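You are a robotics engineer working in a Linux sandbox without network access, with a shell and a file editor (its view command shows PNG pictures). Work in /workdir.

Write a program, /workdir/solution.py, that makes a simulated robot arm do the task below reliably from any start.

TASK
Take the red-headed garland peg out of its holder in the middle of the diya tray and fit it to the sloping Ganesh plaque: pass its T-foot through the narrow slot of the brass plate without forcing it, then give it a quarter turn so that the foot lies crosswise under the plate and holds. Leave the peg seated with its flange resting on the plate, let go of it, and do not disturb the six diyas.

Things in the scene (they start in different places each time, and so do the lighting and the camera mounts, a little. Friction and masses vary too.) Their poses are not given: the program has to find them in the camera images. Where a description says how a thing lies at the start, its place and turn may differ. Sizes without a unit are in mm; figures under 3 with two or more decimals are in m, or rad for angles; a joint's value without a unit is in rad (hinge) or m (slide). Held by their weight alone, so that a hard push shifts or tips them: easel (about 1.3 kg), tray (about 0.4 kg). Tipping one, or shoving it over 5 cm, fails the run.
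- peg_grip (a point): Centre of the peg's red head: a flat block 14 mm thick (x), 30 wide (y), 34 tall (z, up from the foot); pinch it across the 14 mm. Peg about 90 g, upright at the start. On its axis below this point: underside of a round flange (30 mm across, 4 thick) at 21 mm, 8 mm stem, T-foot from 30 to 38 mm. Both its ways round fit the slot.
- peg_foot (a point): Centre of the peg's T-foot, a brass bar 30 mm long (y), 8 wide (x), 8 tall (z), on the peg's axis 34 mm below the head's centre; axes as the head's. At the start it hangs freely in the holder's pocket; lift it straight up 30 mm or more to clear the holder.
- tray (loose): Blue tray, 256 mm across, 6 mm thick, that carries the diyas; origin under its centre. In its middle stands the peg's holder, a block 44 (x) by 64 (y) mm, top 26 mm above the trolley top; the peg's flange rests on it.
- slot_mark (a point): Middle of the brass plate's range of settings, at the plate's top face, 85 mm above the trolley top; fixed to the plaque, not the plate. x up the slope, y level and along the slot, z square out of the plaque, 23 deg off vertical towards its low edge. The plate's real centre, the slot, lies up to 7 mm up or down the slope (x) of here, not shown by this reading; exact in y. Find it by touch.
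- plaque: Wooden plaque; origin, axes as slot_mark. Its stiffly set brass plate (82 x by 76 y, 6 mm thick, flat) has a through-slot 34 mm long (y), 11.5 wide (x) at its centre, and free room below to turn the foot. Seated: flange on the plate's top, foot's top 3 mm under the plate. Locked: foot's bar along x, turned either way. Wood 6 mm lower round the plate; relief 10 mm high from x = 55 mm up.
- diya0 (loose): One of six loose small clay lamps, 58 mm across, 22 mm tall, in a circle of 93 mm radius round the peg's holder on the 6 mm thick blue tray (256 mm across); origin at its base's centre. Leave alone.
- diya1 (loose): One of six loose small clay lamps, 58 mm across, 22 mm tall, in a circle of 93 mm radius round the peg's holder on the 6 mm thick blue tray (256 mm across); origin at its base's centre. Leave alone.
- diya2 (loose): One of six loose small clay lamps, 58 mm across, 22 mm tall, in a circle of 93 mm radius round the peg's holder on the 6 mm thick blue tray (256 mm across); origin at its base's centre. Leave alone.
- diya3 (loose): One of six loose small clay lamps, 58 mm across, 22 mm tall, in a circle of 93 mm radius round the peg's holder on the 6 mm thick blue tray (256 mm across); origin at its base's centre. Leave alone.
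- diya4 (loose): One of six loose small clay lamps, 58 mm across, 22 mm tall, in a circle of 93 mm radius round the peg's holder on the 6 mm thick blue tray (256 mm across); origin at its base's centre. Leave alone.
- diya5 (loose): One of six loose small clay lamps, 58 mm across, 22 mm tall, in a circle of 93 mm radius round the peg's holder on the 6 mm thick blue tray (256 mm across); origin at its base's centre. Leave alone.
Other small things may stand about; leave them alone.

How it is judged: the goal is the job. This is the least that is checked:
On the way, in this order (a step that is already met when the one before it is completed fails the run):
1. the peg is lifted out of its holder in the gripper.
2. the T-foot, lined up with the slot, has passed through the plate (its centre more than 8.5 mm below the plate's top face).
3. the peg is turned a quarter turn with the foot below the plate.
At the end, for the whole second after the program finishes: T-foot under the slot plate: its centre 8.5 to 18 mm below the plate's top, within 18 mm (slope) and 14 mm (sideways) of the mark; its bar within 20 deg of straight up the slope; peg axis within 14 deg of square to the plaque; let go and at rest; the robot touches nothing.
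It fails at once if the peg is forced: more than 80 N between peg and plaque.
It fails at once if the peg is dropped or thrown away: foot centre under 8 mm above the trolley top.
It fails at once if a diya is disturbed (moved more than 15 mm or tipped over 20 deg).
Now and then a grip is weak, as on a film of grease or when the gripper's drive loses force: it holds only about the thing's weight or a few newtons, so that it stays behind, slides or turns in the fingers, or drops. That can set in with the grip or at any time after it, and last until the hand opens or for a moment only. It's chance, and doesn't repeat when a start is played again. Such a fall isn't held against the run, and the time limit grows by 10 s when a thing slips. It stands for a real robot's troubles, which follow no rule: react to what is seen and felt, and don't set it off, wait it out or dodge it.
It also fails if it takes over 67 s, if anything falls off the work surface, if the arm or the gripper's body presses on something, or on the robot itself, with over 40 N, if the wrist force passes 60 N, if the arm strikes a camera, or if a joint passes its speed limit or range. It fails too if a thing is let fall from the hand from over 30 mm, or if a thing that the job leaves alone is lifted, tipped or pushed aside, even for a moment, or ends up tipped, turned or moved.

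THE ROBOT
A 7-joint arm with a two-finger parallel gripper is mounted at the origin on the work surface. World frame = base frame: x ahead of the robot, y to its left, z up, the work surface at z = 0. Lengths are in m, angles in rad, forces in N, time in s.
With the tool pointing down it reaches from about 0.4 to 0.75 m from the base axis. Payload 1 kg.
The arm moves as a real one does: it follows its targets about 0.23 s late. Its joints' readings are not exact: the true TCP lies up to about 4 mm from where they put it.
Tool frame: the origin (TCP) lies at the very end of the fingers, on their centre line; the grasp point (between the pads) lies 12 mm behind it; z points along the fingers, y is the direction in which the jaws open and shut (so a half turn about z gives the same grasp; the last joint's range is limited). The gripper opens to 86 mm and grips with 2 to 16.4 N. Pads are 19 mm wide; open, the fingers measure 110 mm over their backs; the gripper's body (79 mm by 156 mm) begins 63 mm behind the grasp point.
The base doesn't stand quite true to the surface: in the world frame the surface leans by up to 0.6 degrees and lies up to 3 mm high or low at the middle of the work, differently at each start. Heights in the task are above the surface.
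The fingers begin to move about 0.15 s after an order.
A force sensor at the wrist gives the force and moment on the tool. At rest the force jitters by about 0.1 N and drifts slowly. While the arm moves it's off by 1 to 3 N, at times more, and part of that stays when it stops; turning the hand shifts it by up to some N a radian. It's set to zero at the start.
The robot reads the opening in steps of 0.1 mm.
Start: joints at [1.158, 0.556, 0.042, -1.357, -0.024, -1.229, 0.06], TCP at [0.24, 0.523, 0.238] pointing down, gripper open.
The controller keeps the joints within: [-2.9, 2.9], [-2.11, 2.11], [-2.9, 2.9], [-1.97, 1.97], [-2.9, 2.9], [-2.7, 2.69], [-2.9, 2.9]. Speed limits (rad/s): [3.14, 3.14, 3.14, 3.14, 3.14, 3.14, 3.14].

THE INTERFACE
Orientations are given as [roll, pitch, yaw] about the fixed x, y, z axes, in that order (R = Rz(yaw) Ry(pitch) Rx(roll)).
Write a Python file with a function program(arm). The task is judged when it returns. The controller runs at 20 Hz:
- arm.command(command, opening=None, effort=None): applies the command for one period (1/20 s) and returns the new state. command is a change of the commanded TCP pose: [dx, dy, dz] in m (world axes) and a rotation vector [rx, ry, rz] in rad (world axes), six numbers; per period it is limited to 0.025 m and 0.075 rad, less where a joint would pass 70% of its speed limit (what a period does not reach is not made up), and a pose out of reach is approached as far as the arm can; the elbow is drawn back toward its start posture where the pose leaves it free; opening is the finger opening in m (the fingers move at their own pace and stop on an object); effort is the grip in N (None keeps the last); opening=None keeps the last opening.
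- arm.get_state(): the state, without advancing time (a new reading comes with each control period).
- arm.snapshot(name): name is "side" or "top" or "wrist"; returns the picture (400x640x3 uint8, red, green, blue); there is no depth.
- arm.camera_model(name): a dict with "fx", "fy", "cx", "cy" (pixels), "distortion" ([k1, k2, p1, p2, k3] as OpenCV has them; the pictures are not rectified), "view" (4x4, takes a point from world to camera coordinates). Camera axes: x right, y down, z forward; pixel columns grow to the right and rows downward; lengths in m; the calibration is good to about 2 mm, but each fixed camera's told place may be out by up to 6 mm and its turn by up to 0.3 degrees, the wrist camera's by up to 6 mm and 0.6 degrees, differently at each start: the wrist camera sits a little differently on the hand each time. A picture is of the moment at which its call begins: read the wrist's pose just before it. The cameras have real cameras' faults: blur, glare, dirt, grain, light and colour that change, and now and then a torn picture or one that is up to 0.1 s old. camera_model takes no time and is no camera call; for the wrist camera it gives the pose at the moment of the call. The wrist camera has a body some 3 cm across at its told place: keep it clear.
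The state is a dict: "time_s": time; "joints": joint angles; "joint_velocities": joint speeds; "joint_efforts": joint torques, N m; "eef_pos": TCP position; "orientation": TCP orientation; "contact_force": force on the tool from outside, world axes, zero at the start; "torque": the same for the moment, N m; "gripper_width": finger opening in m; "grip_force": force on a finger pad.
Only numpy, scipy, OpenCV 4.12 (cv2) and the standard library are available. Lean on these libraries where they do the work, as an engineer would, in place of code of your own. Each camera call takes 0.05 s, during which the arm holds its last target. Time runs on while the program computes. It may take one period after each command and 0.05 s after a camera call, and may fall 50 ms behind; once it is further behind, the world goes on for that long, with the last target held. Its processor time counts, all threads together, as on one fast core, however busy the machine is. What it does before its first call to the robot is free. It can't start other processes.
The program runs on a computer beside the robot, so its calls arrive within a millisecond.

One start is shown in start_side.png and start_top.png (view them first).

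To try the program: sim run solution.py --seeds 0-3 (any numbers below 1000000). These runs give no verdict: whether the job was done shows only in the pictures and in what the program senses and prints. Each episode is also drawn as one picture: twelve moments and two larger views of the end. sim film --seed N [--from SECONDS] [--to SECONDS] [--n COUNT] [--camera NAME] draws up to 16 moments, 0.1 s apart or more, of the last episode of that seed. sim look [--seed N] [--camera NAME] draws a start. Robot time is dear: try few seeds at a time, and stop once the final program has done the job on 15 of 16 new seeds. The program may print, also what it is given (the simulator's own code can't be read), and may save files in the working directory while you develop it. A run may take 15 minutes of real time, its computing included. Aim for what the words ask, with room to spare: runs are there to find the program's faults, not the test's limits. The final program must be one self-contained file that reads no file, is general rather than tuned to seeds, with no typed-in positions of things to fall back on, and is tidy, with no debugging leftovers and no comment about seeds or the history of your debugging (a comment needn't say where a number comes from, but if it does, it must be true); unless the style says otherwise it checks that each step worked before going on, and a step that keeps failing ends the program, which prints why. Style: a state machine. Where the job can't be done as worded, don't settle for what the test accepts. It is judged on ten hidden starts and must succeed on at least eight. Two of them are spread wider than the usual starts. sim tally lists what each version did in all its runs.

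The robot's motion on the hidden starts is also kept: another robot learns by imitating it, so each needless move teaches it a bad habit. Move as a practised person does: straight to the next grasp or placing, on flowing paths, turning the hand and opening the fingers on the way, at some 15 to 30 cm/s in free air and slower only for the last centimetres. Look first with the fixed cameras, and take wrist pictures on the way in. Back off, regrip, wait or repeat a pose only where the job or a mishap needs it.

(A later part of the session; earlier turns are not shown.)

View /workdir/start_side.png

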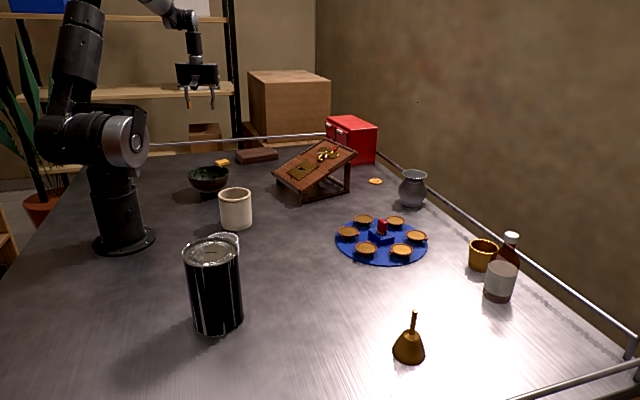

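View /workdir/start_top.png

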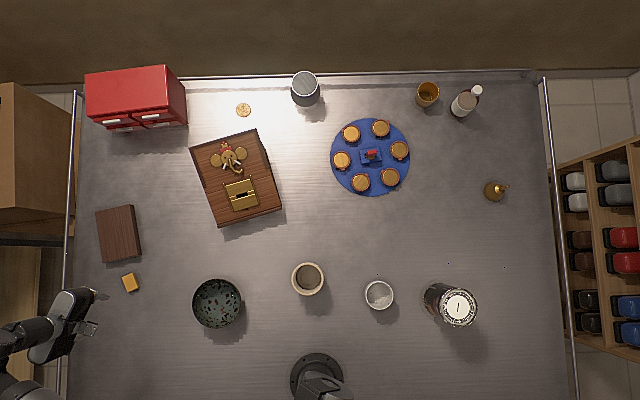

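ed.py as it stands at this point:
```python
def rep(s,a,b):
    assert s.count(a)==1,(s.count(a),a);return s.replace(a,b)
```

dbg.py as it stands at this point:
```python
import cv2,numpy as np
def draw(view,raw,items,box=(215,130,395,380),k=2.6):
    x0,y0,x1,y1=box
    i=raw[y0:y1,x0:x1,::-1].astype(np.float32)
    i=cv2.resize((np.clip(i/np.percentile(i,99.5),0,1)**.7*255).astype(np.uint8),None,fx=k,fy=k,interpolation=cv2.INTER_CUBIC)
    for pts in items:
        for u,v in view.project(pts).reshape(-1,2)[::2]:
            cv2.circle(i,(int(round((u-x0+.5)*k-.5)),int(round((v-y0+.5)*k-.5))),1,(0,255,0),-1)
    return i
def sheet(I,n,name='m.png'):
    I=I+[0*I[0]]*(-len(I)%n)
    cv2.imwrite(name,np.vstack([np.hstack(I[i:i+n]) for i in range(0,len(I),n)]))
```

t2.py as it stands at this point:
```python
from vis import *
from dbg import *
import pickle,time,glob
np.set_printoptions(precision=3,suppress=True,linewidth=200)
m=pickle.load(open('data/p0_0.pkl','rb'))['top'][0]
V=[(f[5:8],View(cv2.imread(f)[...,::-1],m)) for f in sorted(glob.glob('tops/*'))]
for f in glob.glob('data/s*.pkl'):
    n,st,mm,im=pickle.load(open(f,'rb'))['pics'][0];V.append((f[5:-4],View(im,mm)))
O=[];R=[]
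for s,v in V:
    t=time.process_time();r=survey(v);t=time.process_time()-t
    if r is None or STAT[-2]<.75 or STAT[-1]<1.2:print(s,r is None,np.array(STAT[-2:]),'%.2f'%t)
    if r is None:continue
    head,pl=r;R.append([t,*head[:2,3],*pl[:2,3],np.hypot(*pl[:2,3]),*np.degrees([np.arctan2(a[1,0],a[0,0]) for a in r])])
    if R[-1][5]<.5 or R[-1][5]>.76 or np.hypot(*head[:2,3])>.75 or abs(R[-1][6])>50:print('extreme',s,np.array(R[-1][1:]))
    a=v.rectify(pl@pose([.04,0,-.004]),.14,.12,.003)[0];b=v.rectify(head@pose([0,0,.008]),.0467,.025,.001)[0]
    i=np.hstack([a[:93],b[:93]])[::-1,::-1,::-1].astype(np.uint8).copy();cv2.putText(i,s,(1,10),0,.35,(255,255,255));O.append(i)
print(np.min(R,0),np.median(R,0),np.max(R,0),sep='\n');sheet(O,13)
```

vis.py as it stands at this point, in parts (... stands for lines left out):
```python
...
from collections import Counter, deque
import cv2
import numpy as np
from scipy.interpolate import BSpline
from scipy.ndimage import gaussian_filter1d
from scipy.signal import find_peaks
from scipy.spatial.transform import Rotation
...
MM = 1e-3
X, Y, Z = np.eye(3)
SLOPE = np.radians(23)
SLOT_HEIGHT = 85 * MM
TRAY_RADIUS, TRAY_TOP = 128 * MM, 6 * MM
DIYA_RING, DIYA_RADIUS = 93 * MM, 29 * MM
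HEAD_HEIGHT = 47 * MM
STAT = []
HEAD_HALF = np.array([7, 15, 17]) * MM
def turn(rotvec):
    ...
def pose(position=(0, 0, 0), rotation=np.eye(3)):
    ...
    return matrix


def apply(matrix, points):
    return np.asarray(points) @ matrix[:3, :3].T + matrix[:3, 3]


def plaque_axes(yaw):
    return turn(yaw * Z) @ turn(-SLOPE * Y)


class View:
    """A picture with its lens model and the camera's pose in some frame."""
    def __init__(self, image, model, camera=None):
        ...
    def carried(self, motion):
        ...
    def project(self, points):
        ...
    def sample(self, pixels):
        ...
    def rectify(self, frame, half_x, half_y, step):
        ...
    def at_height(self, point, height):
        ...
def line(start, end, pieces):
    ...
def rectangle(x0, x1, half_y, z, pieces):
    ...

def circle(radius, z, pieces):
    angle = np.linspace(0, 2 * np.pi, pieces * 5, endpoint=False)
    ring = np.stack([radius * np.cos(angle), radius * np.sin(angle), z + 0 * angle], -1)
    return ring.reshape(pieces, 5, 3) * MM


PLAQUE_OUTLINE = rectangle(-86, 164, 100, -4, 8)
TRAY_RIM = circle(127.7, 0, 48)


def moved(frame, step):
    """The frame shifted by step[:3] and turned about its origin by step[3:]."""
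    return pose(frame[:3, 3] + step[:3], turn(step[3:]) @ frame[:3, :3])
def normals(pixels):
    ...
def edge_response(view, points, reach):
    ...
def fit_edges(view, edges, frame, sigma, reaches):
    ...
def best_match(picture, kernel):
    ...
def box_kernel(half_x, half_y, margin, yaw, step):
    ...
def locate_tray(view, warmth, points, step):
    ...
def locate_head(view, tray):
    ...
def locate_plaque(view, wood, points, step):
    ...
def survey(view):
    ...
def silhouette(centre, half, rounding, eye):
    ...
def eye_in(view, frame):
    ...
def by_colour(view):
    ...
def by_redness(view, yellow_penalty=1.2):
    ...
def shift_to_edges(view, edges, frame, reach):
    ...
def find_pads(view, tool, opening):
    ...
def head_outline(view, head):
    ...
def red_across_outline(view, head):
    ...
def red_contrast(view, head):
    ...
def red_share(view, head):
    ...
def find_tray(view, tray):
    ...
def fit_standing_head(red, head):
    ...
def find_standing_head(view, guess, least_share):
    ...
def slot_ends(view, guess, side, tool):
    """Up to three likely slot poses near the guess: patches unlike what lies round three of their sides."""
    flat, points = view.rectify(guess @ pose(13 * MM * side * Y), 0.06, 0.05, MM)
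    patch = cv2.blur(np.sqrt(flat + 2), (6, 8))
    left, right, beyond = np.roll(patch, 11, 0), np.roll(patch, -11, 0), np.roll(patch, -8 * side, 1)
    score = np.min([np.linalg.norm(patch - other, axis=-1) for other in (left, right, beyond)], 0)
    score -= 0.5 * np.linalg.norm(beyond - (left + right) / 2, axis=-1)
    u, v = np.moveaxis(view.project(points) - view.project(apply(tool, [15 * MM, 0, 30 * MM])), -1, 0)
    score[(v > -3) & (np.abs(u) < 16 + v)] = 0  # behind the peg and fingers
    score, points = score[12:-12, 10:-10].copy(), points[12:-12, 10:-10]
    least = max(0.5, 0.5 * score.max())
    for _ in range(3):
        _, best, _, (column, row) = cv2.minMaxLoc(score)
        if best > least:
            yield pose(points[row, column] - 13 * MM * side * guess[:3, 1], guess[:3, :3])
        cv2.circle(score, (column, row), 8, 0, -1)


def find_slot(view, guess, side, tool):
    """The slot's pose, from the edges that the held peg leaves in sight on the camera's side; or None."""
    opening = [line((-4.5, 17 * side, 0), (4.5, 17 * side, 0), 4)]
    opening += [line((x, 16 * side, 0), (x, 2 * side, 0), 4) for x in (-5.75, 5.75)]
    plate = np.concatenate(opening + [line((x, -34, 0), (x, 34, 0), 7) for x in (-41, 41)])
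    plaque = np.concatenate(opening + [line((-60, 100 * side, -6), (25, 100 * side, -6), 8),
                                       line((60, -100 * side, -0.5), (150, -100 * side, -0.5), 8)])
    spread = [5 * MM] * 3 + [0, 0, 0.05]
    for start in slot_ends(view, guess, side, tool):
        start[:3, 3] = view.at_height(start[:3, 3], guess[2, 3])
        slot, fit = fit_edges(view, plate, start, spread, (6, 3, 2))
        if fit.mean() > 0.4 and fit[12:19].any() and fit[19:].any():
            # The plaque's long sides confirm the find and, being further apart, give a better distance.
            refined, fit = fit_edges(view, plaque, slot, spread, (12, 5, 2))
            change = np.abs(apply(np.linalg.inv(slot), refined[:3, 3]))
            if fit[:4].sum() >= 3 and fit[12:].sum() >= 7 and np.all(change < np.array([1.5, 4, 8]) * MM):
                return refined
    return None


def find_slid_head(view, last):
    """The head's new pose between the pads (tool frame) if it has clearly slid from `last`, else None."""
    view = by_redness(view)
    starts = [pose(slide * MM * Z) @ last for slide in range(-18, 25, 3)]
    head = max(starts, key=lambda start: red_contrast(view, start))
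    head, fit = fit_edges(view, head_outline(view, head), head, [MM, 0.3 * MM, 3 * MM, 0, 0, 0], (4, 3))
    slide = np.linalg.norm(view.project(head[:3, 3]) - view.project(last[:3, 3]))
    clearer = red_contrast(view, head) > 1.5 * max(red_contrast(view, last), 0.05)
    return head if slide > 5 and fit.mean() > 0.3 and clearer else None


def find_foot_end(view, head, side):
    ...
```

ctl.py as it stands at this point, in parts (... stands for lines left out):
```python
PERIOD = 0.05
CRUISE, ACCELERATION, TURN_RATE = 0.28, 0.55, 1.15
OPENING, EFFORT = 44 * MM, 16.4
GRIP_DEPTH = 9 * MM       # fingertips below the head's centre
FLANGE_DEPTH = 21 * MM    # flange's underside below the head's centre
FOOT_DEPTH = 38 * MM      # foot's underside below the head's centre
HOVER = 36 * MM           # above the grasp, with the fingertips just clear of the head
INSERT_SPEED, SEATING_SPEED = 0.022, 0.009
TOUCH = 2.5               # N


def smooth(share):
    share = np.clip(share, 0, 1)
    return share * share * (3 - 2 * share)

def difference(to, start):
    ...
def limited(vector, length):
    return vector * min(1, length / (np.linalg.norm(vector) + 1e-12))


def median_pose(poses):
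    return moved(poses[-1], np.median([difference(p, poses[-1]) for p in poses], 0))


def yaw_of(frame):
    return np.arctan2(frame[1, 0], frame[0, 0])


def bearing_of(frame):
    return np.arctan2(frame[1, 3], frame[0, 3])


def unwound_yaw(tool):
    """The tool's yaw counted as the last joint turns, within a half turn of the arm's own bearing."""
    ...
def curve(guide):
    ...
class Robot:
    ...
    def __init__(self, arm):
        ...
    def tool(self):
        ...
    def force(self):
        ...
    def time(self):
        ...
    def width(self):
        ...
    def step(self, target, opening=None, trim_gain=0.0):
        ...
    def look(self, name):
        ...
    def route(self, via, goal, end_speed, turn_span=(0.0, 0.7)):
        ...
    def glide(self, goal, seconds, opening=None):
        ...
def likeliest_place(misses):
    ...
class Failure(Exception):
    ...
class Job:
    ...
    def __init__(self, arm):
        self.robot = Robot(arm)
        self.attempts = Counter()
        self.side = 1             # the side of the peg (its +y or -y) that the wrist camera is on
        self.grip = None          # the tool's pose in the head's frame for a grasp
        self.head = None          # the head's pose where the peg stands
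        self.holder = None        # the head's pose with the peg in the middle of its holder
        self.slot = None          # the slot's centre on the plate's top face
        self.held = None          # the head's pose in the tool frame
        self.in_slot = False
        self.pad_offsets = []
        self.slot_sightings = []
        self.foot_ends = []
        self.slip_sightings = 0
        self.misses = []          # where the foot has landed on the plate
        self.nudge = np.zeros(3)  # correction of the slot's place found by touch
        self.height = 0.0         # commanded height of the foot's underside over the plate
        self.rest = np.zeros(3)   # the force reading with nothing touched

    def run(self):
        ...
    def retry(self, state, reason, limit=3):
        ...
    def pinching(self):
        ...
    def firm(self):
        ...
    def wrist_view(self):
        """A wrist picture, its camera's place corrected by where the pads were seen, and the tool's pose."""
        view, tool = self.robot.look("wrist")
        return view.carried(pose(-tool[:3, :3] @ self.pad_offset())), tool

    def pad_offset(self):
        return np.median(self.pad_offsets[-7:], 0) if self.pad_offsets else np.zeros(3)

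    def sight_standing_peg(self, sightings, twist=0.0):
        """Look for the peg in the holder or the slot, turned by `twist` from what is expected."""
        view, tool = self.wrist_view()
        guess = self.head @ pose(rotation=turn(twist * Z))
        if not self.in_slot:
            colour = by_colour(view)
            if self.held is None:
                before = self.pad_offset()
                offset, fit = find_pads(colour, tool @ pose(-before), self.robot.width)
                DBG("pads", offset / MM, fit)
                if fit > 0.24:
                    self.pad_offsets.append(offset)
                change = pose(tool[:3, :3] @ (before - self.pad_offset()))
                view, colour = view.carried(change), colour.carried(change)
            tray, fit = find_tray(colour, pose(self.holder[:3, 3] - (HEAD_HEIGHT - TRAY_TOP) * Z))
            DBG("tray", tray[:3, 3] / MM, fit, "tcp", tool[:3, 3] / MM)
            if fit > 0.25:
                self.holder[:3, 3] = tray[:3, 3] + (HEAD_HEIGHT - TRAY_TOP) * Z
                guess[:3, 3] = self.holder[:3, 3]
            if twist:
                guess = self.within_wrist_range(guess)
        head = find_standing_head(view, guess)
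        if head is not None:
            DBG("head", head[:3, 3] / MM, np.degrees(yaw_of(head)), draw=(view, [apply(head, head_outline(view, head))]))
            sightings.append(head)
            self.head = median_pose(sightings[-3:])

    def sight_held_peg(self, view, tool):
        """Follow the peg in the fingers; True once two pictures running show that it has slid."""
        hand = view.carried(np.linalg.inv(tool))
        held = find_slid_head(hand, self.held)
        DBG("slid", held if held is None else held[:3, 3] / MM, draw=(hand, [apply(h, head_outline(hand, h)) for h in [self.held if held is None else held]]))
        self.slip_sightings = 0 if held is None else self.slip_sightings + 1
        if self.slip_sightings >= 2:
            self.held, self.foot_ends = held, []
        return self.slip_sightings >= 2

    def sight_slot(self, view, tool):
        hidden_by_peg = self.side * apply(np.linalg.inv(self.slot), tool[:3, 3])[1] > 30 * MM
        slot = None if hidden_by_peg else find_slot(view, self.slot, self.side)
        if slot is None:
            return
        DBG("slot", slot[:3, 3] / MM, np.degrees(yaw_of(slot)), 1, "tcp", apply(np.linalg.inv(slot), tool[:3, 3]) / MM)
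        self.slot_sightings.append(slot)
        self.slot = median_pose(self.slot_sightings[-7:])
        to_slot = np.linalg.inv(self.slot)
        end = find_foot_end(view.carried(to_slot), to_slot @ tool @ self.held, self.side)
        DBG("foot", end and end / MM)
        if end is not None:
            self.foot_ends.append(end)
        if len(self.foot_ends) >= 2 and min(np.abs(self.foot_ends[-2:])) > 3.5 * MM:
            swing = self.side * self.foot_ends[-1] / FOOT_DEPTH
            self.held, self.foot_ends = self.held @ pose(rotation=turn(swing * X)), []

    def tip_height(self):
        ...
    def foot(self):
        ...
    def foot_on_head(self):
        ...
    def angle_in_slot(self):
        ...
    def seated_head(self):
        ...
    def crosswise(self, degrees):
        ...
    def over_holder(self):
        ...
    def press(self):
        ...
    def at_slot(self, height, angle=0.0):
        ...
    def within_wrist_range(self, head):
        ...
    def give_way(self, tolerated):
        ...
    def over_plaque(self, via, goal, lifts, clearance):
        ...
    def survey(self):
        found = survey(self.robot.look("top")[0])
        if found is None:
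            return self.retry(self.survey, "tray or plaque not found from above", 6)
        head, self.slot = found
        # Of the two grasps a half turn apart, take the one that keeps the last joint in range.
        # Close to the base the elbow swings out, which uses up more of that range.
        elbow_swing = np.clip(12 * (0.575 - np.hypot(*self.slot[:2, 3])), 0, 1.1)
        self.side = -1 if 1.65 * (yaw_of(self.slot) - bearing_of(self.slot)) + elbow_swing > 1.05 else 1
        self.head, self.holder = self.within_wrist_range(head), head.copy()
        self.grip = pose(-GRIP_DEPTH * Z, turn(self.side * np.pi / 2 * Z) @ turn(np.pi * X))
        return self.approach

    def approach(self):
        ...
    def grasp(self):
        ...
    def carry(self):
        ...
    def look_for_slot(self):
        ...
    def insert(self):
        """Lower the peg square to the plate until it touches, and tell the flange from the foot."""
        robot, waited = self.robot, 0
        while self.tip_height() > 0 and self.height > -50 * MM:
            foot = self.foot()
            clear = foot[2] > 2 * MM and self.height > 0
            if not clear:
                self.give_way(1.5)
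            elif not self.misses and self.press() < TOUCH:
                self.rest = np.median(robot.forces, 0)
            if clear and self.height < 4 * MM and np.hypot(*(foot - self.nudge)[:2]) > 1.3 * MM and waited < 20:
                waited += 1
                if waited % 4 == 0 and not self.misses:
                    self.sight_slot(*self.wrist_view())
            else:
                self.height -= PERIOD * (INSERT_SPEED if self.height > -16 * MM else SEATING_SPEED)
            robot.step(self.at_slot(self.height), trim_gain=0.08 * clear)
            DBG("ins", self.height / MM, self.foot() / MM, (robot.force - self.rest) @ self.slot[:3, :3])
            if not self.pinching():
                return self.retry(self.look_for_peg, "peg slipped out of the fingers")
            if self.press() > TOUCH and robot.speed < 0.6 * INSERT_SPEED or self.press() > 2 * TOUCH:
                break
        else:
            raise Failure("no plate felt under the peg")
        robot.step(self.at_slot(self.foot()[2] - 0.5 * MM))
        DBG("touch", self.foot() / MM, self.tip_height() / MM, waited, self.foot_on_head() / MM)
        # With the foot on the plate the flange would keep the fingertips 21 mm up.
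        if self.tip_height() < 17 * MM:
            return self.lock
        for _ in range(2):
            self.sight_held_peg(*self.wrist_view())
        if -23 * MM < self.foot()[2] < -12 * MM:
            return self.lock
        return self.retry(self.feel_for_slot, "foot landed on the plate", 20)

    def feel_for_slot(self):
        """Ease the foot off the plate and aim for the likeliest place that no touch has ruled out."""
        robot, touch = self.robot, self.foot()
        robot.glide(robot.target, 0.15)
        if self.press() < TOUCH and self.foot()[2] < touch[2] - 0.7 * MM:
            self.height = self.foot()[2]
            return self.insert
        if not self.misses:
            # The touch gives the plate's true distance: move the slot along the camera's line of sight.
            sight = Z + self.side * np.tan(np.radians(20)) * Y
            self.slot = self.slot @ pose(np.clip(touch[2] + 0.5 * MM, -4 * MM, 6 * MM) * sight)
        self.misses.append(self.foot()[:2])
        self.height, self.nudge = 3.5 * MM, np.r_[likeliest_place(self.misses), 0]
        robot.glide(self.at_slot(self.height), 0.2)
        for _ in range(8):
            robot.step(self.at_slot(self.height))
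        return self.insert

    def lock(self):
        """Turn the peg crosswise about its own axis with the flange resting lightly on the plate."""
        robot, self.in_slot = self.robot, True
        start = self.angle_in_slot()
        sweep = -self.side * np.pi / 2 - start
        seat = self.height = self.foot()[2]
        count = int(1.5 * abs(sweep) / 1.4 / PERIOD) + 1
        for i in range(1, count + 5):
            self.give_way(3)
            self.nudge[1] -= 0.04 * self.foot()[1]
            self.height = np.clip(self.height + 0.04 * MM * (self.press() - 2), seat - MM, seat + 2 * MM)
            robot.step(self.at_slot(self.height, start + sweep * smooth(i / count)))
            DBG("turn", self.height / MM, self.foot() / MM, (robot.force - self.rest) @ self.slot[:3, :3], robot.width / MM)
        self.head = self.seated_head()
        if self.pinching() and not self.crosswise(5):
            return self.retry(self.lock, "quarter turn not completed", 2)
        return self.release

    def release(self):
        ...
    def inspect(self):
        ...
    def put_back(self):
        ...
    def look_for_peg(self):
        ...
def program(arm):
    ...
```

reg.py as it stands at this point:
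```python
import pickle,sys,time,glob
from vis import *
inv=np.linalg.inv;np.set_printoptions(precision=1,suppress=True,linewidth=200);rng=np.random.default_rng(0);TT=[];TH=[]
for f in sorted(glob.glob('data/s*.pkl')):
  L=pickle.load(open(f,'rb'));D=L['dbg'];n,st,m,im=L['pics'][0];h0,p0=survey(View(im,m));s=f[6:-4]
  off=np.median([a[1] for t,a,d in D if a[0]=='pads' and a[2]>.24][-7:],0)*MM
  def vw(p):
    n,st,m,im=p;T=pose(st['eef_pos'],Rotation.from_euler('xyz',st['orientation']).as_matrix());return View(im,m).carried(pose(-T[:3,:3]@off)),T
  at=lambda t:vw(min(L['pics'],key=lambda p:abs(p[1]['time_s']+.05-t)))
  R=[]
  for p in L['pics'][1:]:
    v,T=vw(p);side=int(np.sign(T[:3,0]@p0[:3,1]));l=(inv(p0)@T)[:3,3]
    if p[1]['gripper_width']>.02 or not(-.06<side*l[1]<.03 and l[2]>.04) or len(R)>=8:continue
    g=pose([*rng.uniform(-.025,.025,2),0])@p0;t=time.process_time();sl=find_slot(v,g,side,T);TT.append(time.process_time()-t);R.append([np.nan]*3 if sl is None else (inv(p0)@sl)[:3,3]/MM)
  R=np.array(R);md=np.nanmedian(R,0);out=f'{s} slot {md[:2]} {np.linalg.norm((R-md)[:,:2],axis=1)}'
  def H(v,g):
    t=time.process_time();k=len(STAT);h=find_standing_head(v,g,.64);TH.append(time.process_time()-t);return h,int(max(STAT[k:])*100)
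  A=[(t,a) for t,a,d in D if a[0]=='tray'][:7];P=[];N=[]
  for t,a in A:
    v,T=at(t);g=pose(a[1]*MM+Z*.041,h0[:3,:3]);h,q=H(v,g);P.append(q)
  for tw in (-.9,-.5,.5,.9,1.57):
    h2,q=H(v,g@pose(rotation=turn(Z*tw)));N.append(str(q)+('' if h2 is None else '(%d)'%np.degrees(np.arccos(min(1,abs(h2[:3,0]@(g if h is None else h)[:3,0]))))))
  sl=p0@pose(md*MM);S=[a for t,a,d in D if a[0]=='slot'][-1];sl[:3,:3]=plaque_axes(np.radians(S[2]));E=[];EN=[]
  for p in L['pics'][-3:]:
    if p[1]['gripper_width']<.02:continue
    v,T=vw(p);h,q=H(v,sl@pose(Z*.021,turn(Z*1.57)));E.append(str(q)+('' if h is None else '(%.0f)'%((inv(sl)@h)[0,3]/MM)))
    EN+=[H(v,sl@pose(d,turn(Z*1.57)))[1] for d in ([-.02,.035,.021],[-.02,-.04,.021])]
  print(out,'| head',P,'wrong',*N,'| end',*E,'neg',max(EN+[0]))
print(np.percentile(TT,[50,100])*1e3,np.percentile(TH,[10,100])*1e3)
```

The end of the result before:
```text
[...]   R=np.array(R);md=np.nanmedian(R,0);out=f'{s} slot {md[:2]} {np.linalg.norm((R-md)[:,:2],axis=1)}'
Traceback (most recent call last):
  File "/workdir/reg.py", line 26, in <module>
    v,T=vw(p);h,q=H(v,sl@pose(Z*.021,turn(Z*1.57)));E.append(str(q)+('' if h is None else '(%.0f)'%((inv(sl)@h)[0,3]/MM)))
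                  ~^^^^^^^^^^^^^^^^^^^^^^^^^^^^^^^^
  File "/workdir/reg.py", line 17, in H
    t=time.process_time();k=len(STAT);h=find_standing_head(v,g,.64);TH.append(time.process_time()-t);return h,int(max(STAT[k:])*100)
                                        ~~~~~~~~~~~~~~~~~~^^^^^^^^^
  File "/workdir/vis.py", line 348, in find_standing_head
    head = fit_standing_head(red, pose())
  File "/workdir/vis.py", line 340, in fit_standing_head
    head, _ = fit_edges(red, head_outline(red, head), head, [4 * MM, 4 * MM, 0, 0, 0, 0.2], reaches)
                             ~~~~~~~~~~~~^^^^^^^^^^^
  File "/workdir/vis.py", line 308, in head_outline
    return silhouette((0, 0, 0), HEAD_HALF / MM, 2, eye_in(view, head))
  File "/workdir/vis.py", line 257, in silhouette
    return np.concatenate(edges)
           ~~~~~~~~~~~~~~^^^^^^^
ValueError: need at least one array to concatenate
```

```bash
cd /workdir; cat > t10.py <<'E'
import pickle,glob
from vis import *
inv=np.linalg.inv;np.set_printoptions(precision=1,suppress=True,linewidth=200)
for f in sorted(glob.glob('data/s*.pkl')):
  L=pickle.load(open(f,'rb'));D=L['dbg'];s=f[6:-4]
  if s in('239','35','293','12','25','33'):continue
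  off=np.median([a[1] for t,a,d in D if a[0]=='pads' and a[2]>.24][-7:],0)*MM
  S=[(t,a) for t,a,d in D if a[0]=='slot' and a[3]>=.5];so=np.median([a[1] for t,a in S[-5 if S[-1][1][3]==1 else -3:]],0);old=pose(so*MM,plaque_axes(np.radians(np.median([a[2] for t,a in S]))))
  tc=[a[2][2] for t,a,d in D if a[0]=='ins' and a[3][2]>2 and a[2][2]<-11][0];R=[]
  for t,a in S:
    if not 50<a[5][2]<100:continue
    n,st,m,im=min(L['pics'],key=lambda p:abs(p[1]['time_s']+.05-t));T=pose(st['eef_pos'],Rotation.from_euler('xyz',st['orientation']).as_matrix());v=View(im,m).carried(pose(-T[:3,:3]@off));side=int(np.sign(T[:3,0]@old[:3,1]))
    E=np.concatenate([line((-4.5,17*side,0),(4.5,17*side,0),8),line((-60,100*side,-6),(25,100*side,-6),8),line((60,-100*side,-.5),(150,-100*side,-.5),8),line((-70,-100*side,-6),(-50,-100*side,-6),8)])
    fr=old@pose(np.array([0,.33*side,1])*(tc+17)*MM);o,r,nm=edge_response(v,apply(fr,E),6);R.append(np.median((o[r.argmax(1)]*np.sign(nm[:,1])).reshape(4,8),1))
  R=np.median(R,0);print(s,R[0],R[1:]-R[0])
E
python3 t10.py
```

```text
113 -0.75 [-2.8 -0.9  0.9]
123 -1.0 [-5.  -3.   1.5]
149 -4.0 [-2. -2.  1.]
157 -1.0 [-4.2 -1.6  0.9]
2 -0.5 [-3.8 -2.4  0.6]
20 -0.25 [-1.6 -1.5  3. ]
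21 -0.5 [ 0.  -2.2  2.8]
22 -0.75 [-2.2 -2.6  2.6]
23 0.5 [-3.   0.1  2. ]
24 0.0 [-2.2 -6.   0.5]
26 -0.25 [-2.6 -2.5  2.6]
27 -0.75 [-3.1 -2.4  0.8]
28 2.375 [-3.  -3.4 -0.4]
29 0.0 [-2.  -1.   3.4]
30 1.25 [-3.2 -2.   0.2]
31 1.125 [-2.6 -0.1  0. ]
32 0.0 [-2.8 -3.   1. ]
34 0.0 [-2.  -0.9  0.8]
36 -0.5 [-4.  -3.5  2.2]
5 -0.5 [-3.  -3.5  1. ]
```

```bash
cd /workdir; python3 - <<'E'
from ed import rep
s=open('vis.py').read()
s=rep(s,"line((-60, 100 * side, -6), (25, 100 * side, -6), 8)","line((-60, 101.5 * side, -6), (25, 101.5 * side, -6), 8)")
s=rep(s,"line((60, -100 * side, -0.5), (150, -100 * side, -0.5), 8)","line((60, -101.5 * side, -4.7), (150, -101.5 * side, -4.7), 8)")
s=rep(s,"fit_edges(view, plaque, slot, spread, (12, 5, 2))","fit_edges(view, plaque, slot, [5 * MM] * 3 + [0.006, 0.006, 0.05], (12, 5, 2))")
s=rep(s,"                return refined\n","                return pose(refined[:3, 3], plaque_axes(yaw_of(refined)))\n")
s=rep(s,"    spread = [5 * MM] * 3 + [0, 0, 0.05]\n","");s=rep(s,"start, spread,","start, [5 * MM] * 3 + [0, 0, 0.05],")
s=rep(s,"def plaque_axes",'''def yaw_of(frame):
    return np.arctan2(frame[1, 0], frame[0, 0])


def plaque_axes''')
open('vis.py','w').write(s)
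s=open('ctl.py').read()
s=rep(s,'''def yaw_of(frame):
    return np.arctan2(frame[1, 0], frame[0, 0])


''','')
open('ctl.py','w').write(s)
s=open('reg.py').read()
s=rep(s,"  def H(v,g)","""  S=[(t,a) for t,a,d in D if a[0]=='slot' and a[3]>=.5];so=np.median([a[1] for t,a in S[-5 if S[-1][1][3]==1 else -3:]],0);tc=[a[2][2] for t,a,d in D if a[0]=='ins' and a[3][2]>2 and a[2][2]<-11]
  if tc:out+=' dz %.1f'%(md[2]-apply(inv(p0),so*MM)[2]/MM-tc[0]-17)
  if len(sys.argv)>1:print(out);TH=[0];continue
  def H(v,g)""")
open('reg.py','w').write(s)
E
python3 reg.py s
```

```text
113 slot [nan nan] [nan nan nan nan nan nan nan nan] dz nan
12 slot [-10.6  -0.3] [0.9 0.3 0.5 0.1 0.1 0.5 0.5] dz 5.9
123 slot [-9.  -5.4] [nan 1.1 0.1 0.5 0.6 0.5 0.2 nan] dz -0.4
149 slot [-3.   2.4] [ nan  0.1  0.4  0.1  0.2 10.   nan  0.4] dz 0.9
157 slot [-10.5   8.5] [nan nan nan 0.1 0.2 0.9 0.4 0.2] dz 2.3
2 slot [-11.2  -5.9] [1.1 1.2 0.7 0.1 0.1 0.6 0.1 0.1] dz 0.9
20 slot [-11.5   9.9] [nan 1.5 0.7 0.5 0.3 0.1 0.1] dz -1.0
21 slot [-16.9  -6.5] [nan 0.3 0.1 0.  0.1 nan 0. ] dz -3.2
22 slot [-12.1   4.9] [1.3 0.3 0.  0.  0.  0.1] dz -1.0
23 slot [-12.9   3.9] [0.5 0.  0.3 nan 0.1 0.1 0.2 0.3] dz 0.5
239 slot [-7.   7.6] [ nan  0.2  0.3  nan  nan 55.6  nan] dz -5.1
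24 slot [-6.1 -5.9] [0.9 0.4 0.2 0.2 0.4 0.2 nan nan] dz -0.0
25 slot [0.  3.2] [nan 0.1 0.1 0.9 0.3 0.1 0.1] dz -5.1
26 slot [-21.1  -2. ] [nan  0. nan nan nan nan nan] dz -0.1
27 slot [-6.3  3. ] [nan 1.  0.3 0.1 0.  0.  1.1] dz -0.2
28 slot [ 6.8 -8.1] [nan nan nan 0.1 nan 0.1 nan nan] dz 0.5
29 slot [-4.9  0.3] [1.6 0.8 0.2 0.3 0.7 0.2 0.6 0.2] dz -0.7
293 slot [-6.8 -1.6] [0.2 0.4 0.6 0.3 0.2 0.2 0.1]
30 slot [2.5 2.8] [nan nan 0.4 0.1 0.1 nan 0.5] dz 0.9
31 slot [-16.1   1.7] [1.8 1.  0.2 0.2 0.2 0.1 0.2 nan] dz -0.1
32 slot [-3.8 -3.8] [ 1.   0.6  0.6  0.2  0.3  0.   0.1 81.4] dz -0.4
33 slot [-4.1  2.5] [0.9 0.2 0.1 nan 0.2 nan nan nan] dz -1.8
34 slot [-3.9  4.7] [nan 0.6 0.2 0.  0.1 0.1 0.1 0. ] dz -1.2
35 slot [-1.5  4.7] [1.2 0.5 nan 0.4 0.2 0.3]
36 slot [-10.9   4.4] [nan 0.6 0.3 0.1 0.2 1.  0.9 1. ] dz 1.0
5 slot [-1.8  0.6] [0.7 0.5 0.2 0.  0.1 0.  0.2 0.3] dz -0.3
[12.9 32.7] [0. 0.]
/workdir/reg.py:15: RuntimeWarning: All-NaN slice encountered
  R=np.array(R);md=np.nanmedian(R,0);out=f'{s} slot {md[:2]} {np.linalg.norm((R-md)[:,:2],axis=1)}'
```

```bash
cd /workdir; cat > t11.py <<'E'
import pickle,vis
from vis import *
from dbg import *
inv=np.linalg.inv;np.set_printoptions(precision=1,suppress=True,linewidth=200);O=[];C=[]
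fe=vis.fit_edges
def w(v,e,*a):
    r=fe(v,e,*a);C.append((e,)+r);return r
vis.fit_edges=w
for s in (113,26,28,239):
  L=pickle.load(open(f'data/s{s}.pkl','rb'));D=L['dbg'];n,st,m,im=L['pics'][0];h0,p0=survey(View(im,m))
  off=np.median([a[1] for t,a,d in D if a[0]=='pads' and a[2]>.24][-7:],0)*MM;k=0
  for n,st,m,im in L['pics'][1:]:
    T=pose(st['eef_pos'],Rotation.from_euler('xyz',st['orientation']).as_matrix());v=View(im,m).carried(pose(-T[:3,:3]@off));l=(inv(p0)@T)[:3,3]
    if st['gripper_width']>.02 or not(-.06<l[1]<.03 and l[2]>.04) or k>6:continue
    k+=1;C.clear();r=find_slot(v,p0,1,T)
    print(s,r is not None,*[(''.join('01'[int(b)] for b in c[2]),(inv(p0)@c[1])[:3,3]/MM) for c in C])
    if k==4:O.append(draw(v,im,[apply(c[1],c[0]) for c in C[:2]],(0,0,640,400),1.4))
sheet(O,2)
E
python3 t11.py
```

View /workdir/m.png

```text
113 True ('01111111110111111011000011', array([-25.2,  -1.8,  13.2])) ('0111000111110000000011111101', array([-25.6,  -1.9,  12. ]))
113 False ('11110101000111110110000000', array([-25.4,  -2.3,  11.5]))
113 False ('10010100001101000010101100', array([ 50.5, -43.7, -21.6])) ('11110111111111111010111110', array([-24.6,  -2.2,  13.7])) ('1111111001111000010000110000', array([-24.6,  -2.6,  11.2]))
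113 False ('11111110000011111110001100', array([-24.6,  -2.5,  13. ])) ('0111101111111000000000100110', array([-24.5,  -3.2,  10.1])) ('00101000001001001111111001', array([ 54.1, -46.6, -24.7])) ('0000000010011011110001111111', array([ 52.4, -45.9, -22.6]))
113 False ('11111001111111111101111100', array([-24.4,  -2.1,  14.1])) ('1111110001100000010000001100', array([-24.4,  -2.9,  11.2])) ('00010100101001010110000010', array([ 53.8, -45.5, -22.9]))
113 False ('11111111001011111111111101', array([-24.3,  -2. ,  14.5])) ('1111011010100100011100000110', array([-24.2,  -3.1,  10.9])) ('10010010001010011011001100', array([ 54.3, -53.7, -24. ])) ('0010000101011011101000010100', array([ 55.8, -52.7, -22.2])) ('01110111111111000011000101', array([  9.3, -21.7,   2.2])) ('1110111100001101011111101001', array([ 11. , -21.3,   3.2]))
113 False ('11101101000000010100100110', array([ 49.1, -34.8, -20.6])) ('0110111100001110001011011111', array([ 49.5, -35.3, -21.4])) ('01000000100001110110100001', array([ 55.9, -50.9, -26.8])) ('11110000011000010101101111', array([-29.8,  -0.3,   9.7])) ('0000011110001110010101011110', array([-25.3,  -1.7,   1.8]))
26 False ('11111111000011111110011111', array([-20.8,  -1.8,   2.9])) ('1000010011110000000011101100', array([-21.4,  -1.9,   1. ]))
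26 True ('00001101111111111111111111', array([-20.9,   0.8,   1.9])) ('1111110011101111111111111111', array([-21.1,  -2. ,   0.7]))
26 False ('11110010111111111111111111', array([-20.7,  -1.7,   1.8])) ('1101011111100000010001110011', array([-20.3,  -2.2,  -0.9]))
26 True ('11110000000011111111111111', array([-20.4,  -1.6,   2. ])) ('1111000011111000101011000111', array([-20.5,  -2.8,  -2.3]))
26 False ('11110001110111111111111111', array([-20.3,  -1.8,   1.8])) ('1110000111000000000111000110', array([-20. ,  -3.2,  -2.8]))
26 True ('11110010101111111111111111', array([-20.2,  -1.7,   1.7])) ('1101000111010001101011000011', array([-19.9,  -2.7,  -1.8]))
26 False ('11111100111111111111111111', array([-20.2,  -1.5,   1.7])) ('1111000010111000001011100001', array([-20. ,  -2.7,  -1.9]))
28 False ('01110000111011111101111111', array([ 5.9, -7.2,  3.2])) ('0101111111110000000011011110', array([ 5.6, -7.4, -1.3]))
28 False ('11111111000010111111111110', array([ 6.3, -7.1,  3.4])) ('1000111100001101111011101111', array([ 6.4, -7.1,  0.1])) ('10011000000010010000011111', array([-37.6,  16.6,  11.7])) ('01011101001111001110001000', array([  0.4, -29.4,   2.7])) ('1010111100110110101100110000', array([  4.3, -30.4,   2.8]))
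28 False ('01101111001001111110111111', array([  6.5, -30.4,   4. ])) ('1100111100001111111111011000', array([  6.4, -34.7,   0.6])) ('01111111000011110111111111', array([ 6.5, -7.2,  3.7])) ('1000111100000110111111111111', array([ 6.6, -7.9, -0.7]))
28 True ('11110000000011111111111111', array([ 6.5, -7.2,  3.8])) ('1011111100001111111111111110', array([ 6.9, -8.1,  0.4]))
28 True ('11111111000011111111111111', array([ 6.5, -7.4,  3.6])) ('1011111100001111111111111111', array([ 6.7, -8.3,  0.4]))
28 True ('11111001000001110111111111', array([ 6.5, -7.3,  3.5])) ('1111111100001011011111111111', array([ 6.8, -8.3,  0.5]))
28 True ('01010001000011111111111111', array([ 6.5, -7.4,  3.5])) ('1111111000001111111111111111', array([ 6.9, -8.3,  0.9]))
239 False ('10101110111010101111111011', array([-7.7,  8.8,  3.8])) ('1110111111100000000011011011', array([-7.9, 11.2,  5.1]))
239 True ('11011110100011111001111101', array([-7.3,  7.3,  4.1])) ('1101110100001010100111111111', array([-7. ,  7.9,  6.5]))
239 True ('11111011110011111111111000', array([-7.2,  7.6,  4.7])) ('1111110011010111111111111111', array([-7.4,  7.6,  4.9]))
239 True ('11011101101011111101001111', array([-7.3,  7.5,  4.5])) ('1110000111111011111111111111', array([-7.8,  7.6,  5.2]))
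239 True ('11111100000011111111011111', array([-7.1,  7.5,  4.9])) ('1111100011111111111111111111', array([-7.9,  7.3,  4.4]))
239 False ('01111011001111111100101101', array([-7.2,  7.4,  4.9])) ('0111100011110000000001011011', array([-7.7,  6.8,  2.9])) ('11010111100001011010010100', array([ 44.2, -12.3, -19.9])) ('1000011100001111110101000101', array([ 43.6, -11.7, -15.3]))
239 False ('11111110000011110101111101', array([-7.2,  7.9,  5.1])) ('1111001001110000000011111111', array([-7.9,  5.3, -5.2]))
```

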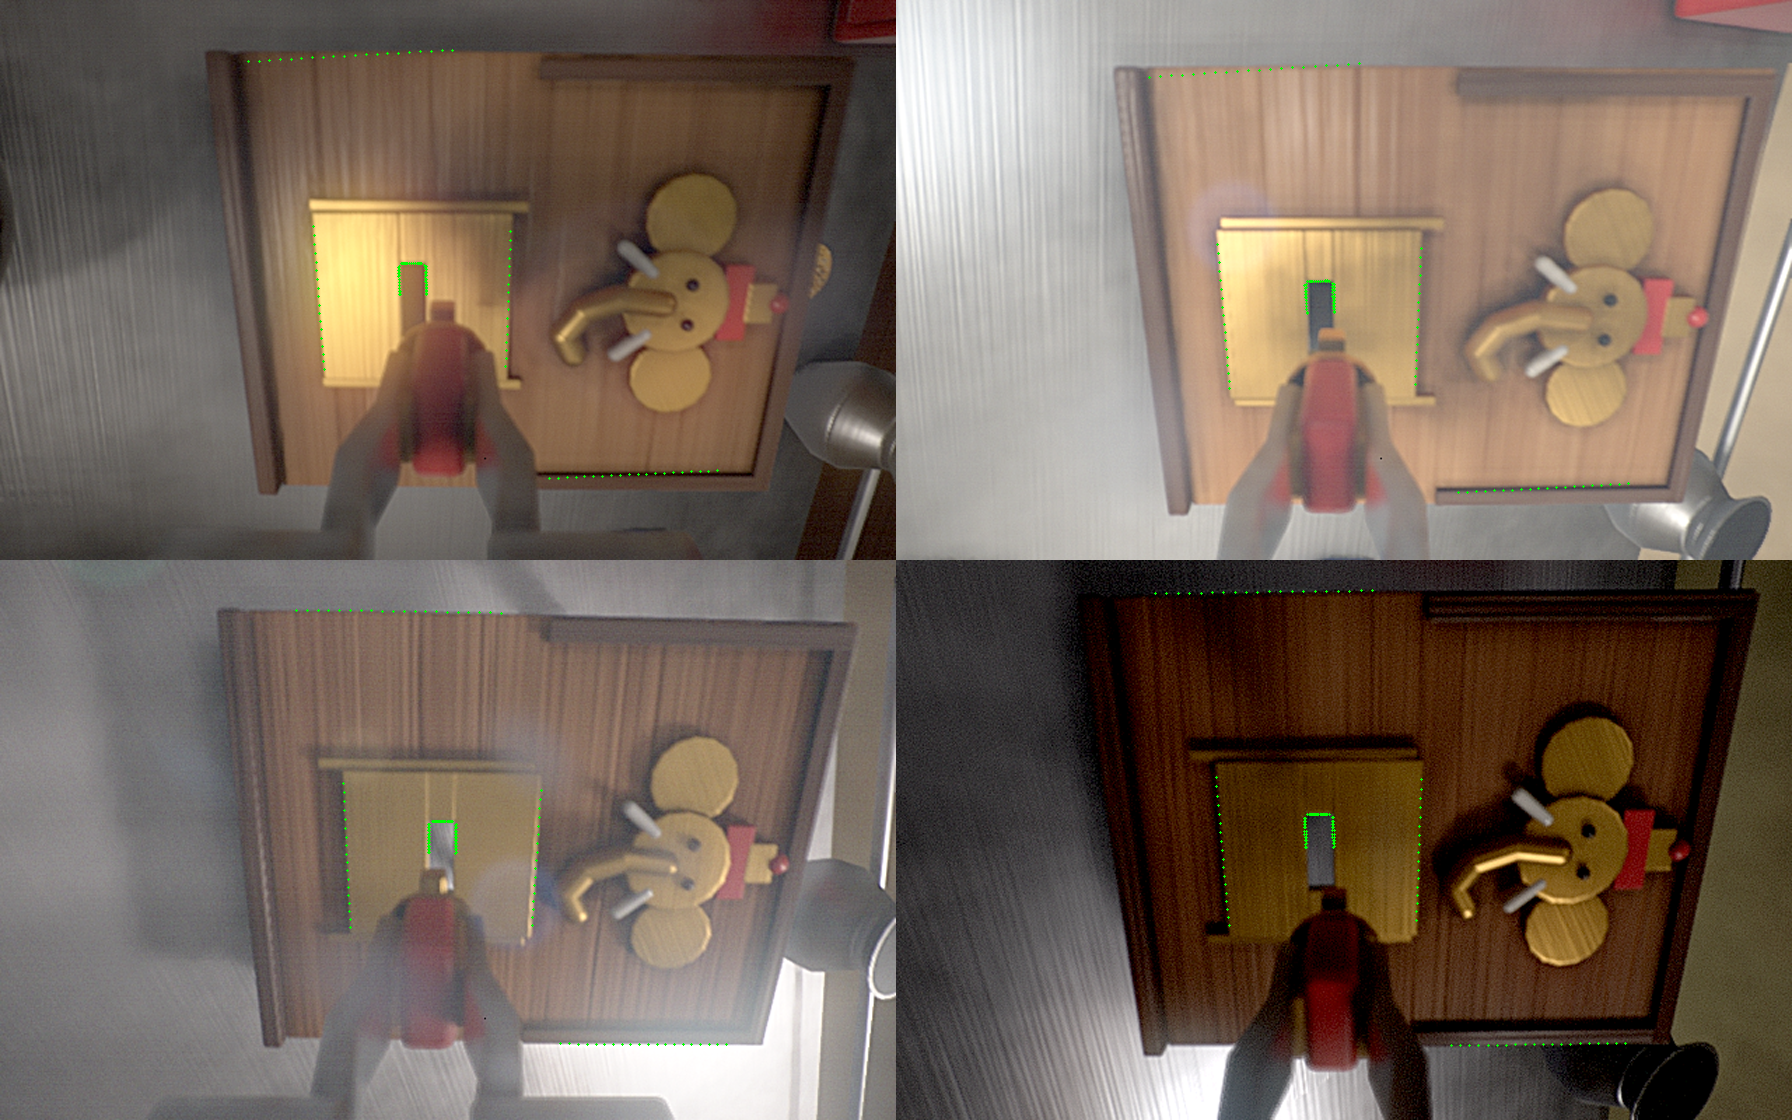

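```bash
cd /workdir; python3 - <<'E'
from ed import rep
s=open('vis.py').read()
s=rep(s,"rectangle(-86, 164, 100","rectangle(-77, 173, 100")
s=rep(s,"0.06, 0.05, MM)","0.052, 0.03, MM)")
a=s.index("    for start in slot_ends(");b=s.index("def find_slid_head")
s=s[:a]+'''    finds = []
    for strength, start in slot_ends(view, guess, side, tool):
        start[:3, 3] = view.at_height(start[:3, 3], guess[2, 3])
        slot, fit = fit_edges(view, plate, start, [5 * MM] * 3 + [0, 0, 0.05], (6, 3, 2))
        # The plaque's long sides confirm the find and, being further apart, give a better distance.
        refined, sides = fit_edges(view, plaque, slot, [5 * MM] * 3 + [0.006, 0.006, 0.02], (6, 4, 2))
        change = np.abs(apply(np.linalg.inv(slot), refined[:3, 3]))
        confirmed = sides[-16:].sum() >= 8 and np.all(change < np.array([1.5, 4, 8]) * MM)
        if fit.mean() > (0.5 if confirmed else 0.68):
            slot = pose(refined[:3, 3], plaque_axes(yaw_of(refined))) if confirmed else slot
            finds.append((strength + fit.mean() + 0.3 * confirmed, slot))
    return max(finds, key=lambda find: find[0])[1] if finds else None


'''+s[b:]
s=rep(s,'''    least = max(0.5, 0.5 * score.max())
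    for _ in range(3):''','''    top = score.max()
    for _ in range(2):''')
s=rep(s,"if best > least:\n            yield pose","if best > max(0.5, 0.5 * top):\n            yield best / top, pose")
s=rep(s,'Up to three likely slot poses near the guess: patches unlike what lies round three of their sides.','Yield (strength, slot pose) for up to two patches unlike what lies round three of their sides.')
open('vis.py','w').write(s)

s=open('ctl.py').read()
a=s.index("    def sight_standing_peg");b=s.index("    def sight_held_peg")
s=s[:a]+'''    def sight_standing_peg(self, sightings):
        """Look for the peg in the holder or the slot; over the tray, also measure the tray and the pads."""
        view, tool = self.wrist_view()
        guess = self.head.copy()
        if not self.in_slot:
            colour, before = by_colour(view), self.pad_offset()
            offset = find_pads(colour, tool @ pose(-before), self.robot.width) if self.held is None else None
            if offset is not None:
                DBG("pads", offset / MM, 1)
                self.pad_offsets.append(offset)
                change = pose(tool[:3, :3] @ (before - self.pad_offset()))
                view, colour = view.carried(change), colour.carried(change)
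            tray = find_tray(colour, pose(self.holder[:3, 3] - (HEAD_HEIGHT - TRAY_TOP) * Z))
            if tray is not None:
                DBG("tray", tray[:3, 3] / MM, 1, "tcp", tool[:3, 3] / MM)
                guess[:3, 3] = self.holder[:3, 3] = tray[:3, 3] + (HEAD_HEIGHT - TRAY_TOP) * Z
        head = find_standing_head(view, guess, 0.72 if self.in_slot else 0.6)
        if head is not None:
            DBG("head", head[:3, 3] / MM, np.degrees(yaw_of(head)), draw=(view, [apply(head, head_outline(view, head))]))
            sightings.append(head)
            self.head = median_pose(sightings[-3:])

'''+s[b:]
a=s.index("        slot = None if hidden_by_peg");b=s.index("        to_slot = ")
s=s[:a]+'''        slot = None if hidden_by_peg else find_slot(view, self.slot_guess, self.side, tool)
        if slot is not None:
            DBG("slot", slot[:3, 3] / MM, np.degrees(yaw_of(slot)), 1, "tcp", apply(np.linalg.inv(slot), tool[:3, 3]) / MM)
            self.slot_sightings.append(slot @ pose(self.felt_offset))
        if len(self.slot_sightings) < 2:
            return
        self.slot = median_pose(self.slot_sightings[-7:])
'''+s[b:]
s=rep(s,"    def sight_slot(self, view, tool):\n",'    def sight_slot(self, view, tool):\n        """Measure the slot and, once the slot lies behind it, the end of the foot."""\n')
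s=rep(s,"        head, self.slot = found\n","        head, self.slot = found\n        self.slot_guess = self.slot\n")
s=rep(s,"        self.held = None ","        self.slot_guess = None    # the same as seen from above\n        self.held = None ")
s=rep(s,"        self.nudge = np.zeros(3)  # correction of the slot's place found by touch\n","        self.nudge = np.zeros(3)  # where the foot is aimed, from the slot's centre\n        self.felt_offset = np.zeros(3)  # the plate as felt, from the plate as seen\n")
a=s.index("        if not self.misses:\n            # The touch");b=s.index("    def lock")
s=s[:a]+'''        if not self.misses:
            # The touch gives the plate's true distance: move the slot along the camera's line of sight.
            sight = Z + self.side * np.tan(np.radians(20)) * Y
            self.felt_offset = np.clip(touch[2], -4 * MM, 6 * MM) * sight
            self.slot = self.slot @ pose(self.felt_offset)
        self.misses.append(self.foot()[:2])
        self.height, self.nudge = 5 * MM, np.r_[likeliest_place(self.misses), 0]
        robot.glide(self.at_slot(16 * MM), 0.5)
        # A touch can shift the easel, so the slot is measured afresh.
        self.slot_sightings = []
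        for _ in range(6):
            self.sight_slot(*self.wrist_view())
            robot.step(self.at_slot(16 * MM))
        robot.glide(self.at_slot(self.height), 0.35)
        return self.insert

'''+s[b:]
s=rep(s,'"foot landed on the plate", 20)','"foot landed on the plate", 12)')
s=rep(s,"self.height -= PERIOD * (INSERT_SPEED if self.height > -16 * MM else SEATING_SPEED)","passing = foot[2] < -3 * MM and self.height > -14 * MM\n                self.height -= PERIOD * (INSERT_SPEED if self.height > 2 * MM or passing else TOUCH_SPEED)")
s=rep(s,"INSERT_SPEED, SEATING_SPEED = 0.022, 0.009","INSERT_SPEED, TOUCH_SPEED = 0.022, 0.009")
s=rep(s,"        robot.step(self.at_slot(self.foot()[2] - 0.5 * MM))\n","        robot.step(self.at_slot(self.foot()[2] + 0.3 * MM))\n")
s=rep(s,"if self.press() < TOUCH and self.foot()[2] < touch[2] - 0.7 * MM","if self.press() < TOUCH and self.foot()[2] < touch[2] - 0.5 * MM")
s=rep(s,"seat = self.height = self.foot()[2]","seat = self.height = self.foot()[2] + 0.6 * MM")
s=rep(s,"seat - MM, seat + 2 * MM","seat - MM, seat + 1.4 * MM")
s=rep(s,"TOUCH = 2.5 ","TOUCH = 2.0 ")
s=rep(s,"if self.press() > TOUCH and robot.speed < 0.6 * INSERT_SPEED or self.press() > 2 * TOUCH:","if self.press() > (TOUCH if robot.speed < 1.5 * TOUCH_SPEED else 2 * TOUCH):")
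open('ctl.py','w').write(s)
E
sed -i 's/rng.uniform(-.025,.025,2)/rng.uniform(-1,1,2)*[.015,.006]/' reg.py; python3 reg.py s
```

```text
113 slot [-17.  -2.] [3.1 0.6 0.3 0.  0.1 0.3 0.2 0.1] dz -0.1
12 slot [-1.8 -0.9] [1.6 0.3 1.1 0.2 0.  0.6 0.3] dz 6.1
123 slot [-0.2 -6. ] [nan 1.1 0.  0.7 0.5 0.4] dz 0.6
149 slot [5.2 2.8] [ 0.8  0.3  0.3  0.6  0.4 10.3  7.9  5.3] dz 1.0
157 slot [-4.  8.] [0.7 0.7 0.5 0.8 0.8 1.  0. ] dz 2.3
2 slot [-3.  -5.1] [1.3 1.1 0.8 0.1 0.4 0.4 0.  0.2] dz 0.9
20 slot [-1.   8.2] [0.7 1.1 0.6 0.5 0.6 0.1 0.3] dz -0.7
21 slot [-7.9 -5.3] [0.4 0.5 0.8 0.7 0.1 0.2 0.2] dz -1.0
22 slot [-3.4  4.1] [1.3 0.3 0.1 0.1 0.1 0.2] dz -0.9
23 slot [-4.4  5.8] [nan 0.  0.2 0.2 0.1 0.1 0.1 0.3] dz 0.5
239 slot [1. 8.] [0.3 0.6 0.4 0.1 0.3 nan nan] dz -5.6
24 slot [ 2.1 -6. ] [0.5 0.2 0.8 0.6 0.8 nan 0.2] dz -0.1
25 slot [8.4 3.7] [0.9 0.4 0.1 6.9 5.4 0.2 0.2] dz -4.8
26 slot [-12.8  -1.7] [0.8 0.5 0.4 0.8 0.1 0.1 0.2] dz -0.4
27 slot [3.5 2.7] [1.4 0.1 0.3 0.1 1.  1.  0.1] dz -0.2
28 slot [14.6 -6.5] [1.2 1.1 0.3 0.2 0.1 0.2 0.2 0.2] dz 0.5
29 slot [3.8 1.3] [1.2 0.8 0.5 0.4 0.  0.7 nan 0.2] dz -0.4
293 slot [ 1.6 -0.5] [0.6 0.4 0.6 0.2 0.3 0.2 0.2]
30 slot [10.8  3.8] [1.  0.6 0.3 0.2 0.4 0.7] dz 1.8
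31 slot [-7.5  1.3] [0.5 1.1 0.2 0.  0.1 0.1 0.2] dz 0.1
32 slot [ 5. -4.] [1.2 0.6 0.6 0.2 0.3 0.  0.1] dz -0.3
33 slot [4.8 2.3] [0.9 0.2 0.1 0.1 0.1 0.  nan 0.1] dz -2.1
34 slot [4.9 5.5] [0.6 0.3 0.2 0.2 0.  0.2 0. ] dz -0.5
35 slot [6.2 3.8] [0.3 0.5 0.5 0.4 0.1 0.1]
36 slot [-12.4   6.7] [nan 0.6 0.3 0.1 1.1 0.3 0.3 0.6] dz 1.0
5 slot [6.5 0.3] [0.4 0.5 0.2 0.  0.1 0.1 0.3 0.1] dz -0.2
[11.3 27. ] [0. 0.]
```

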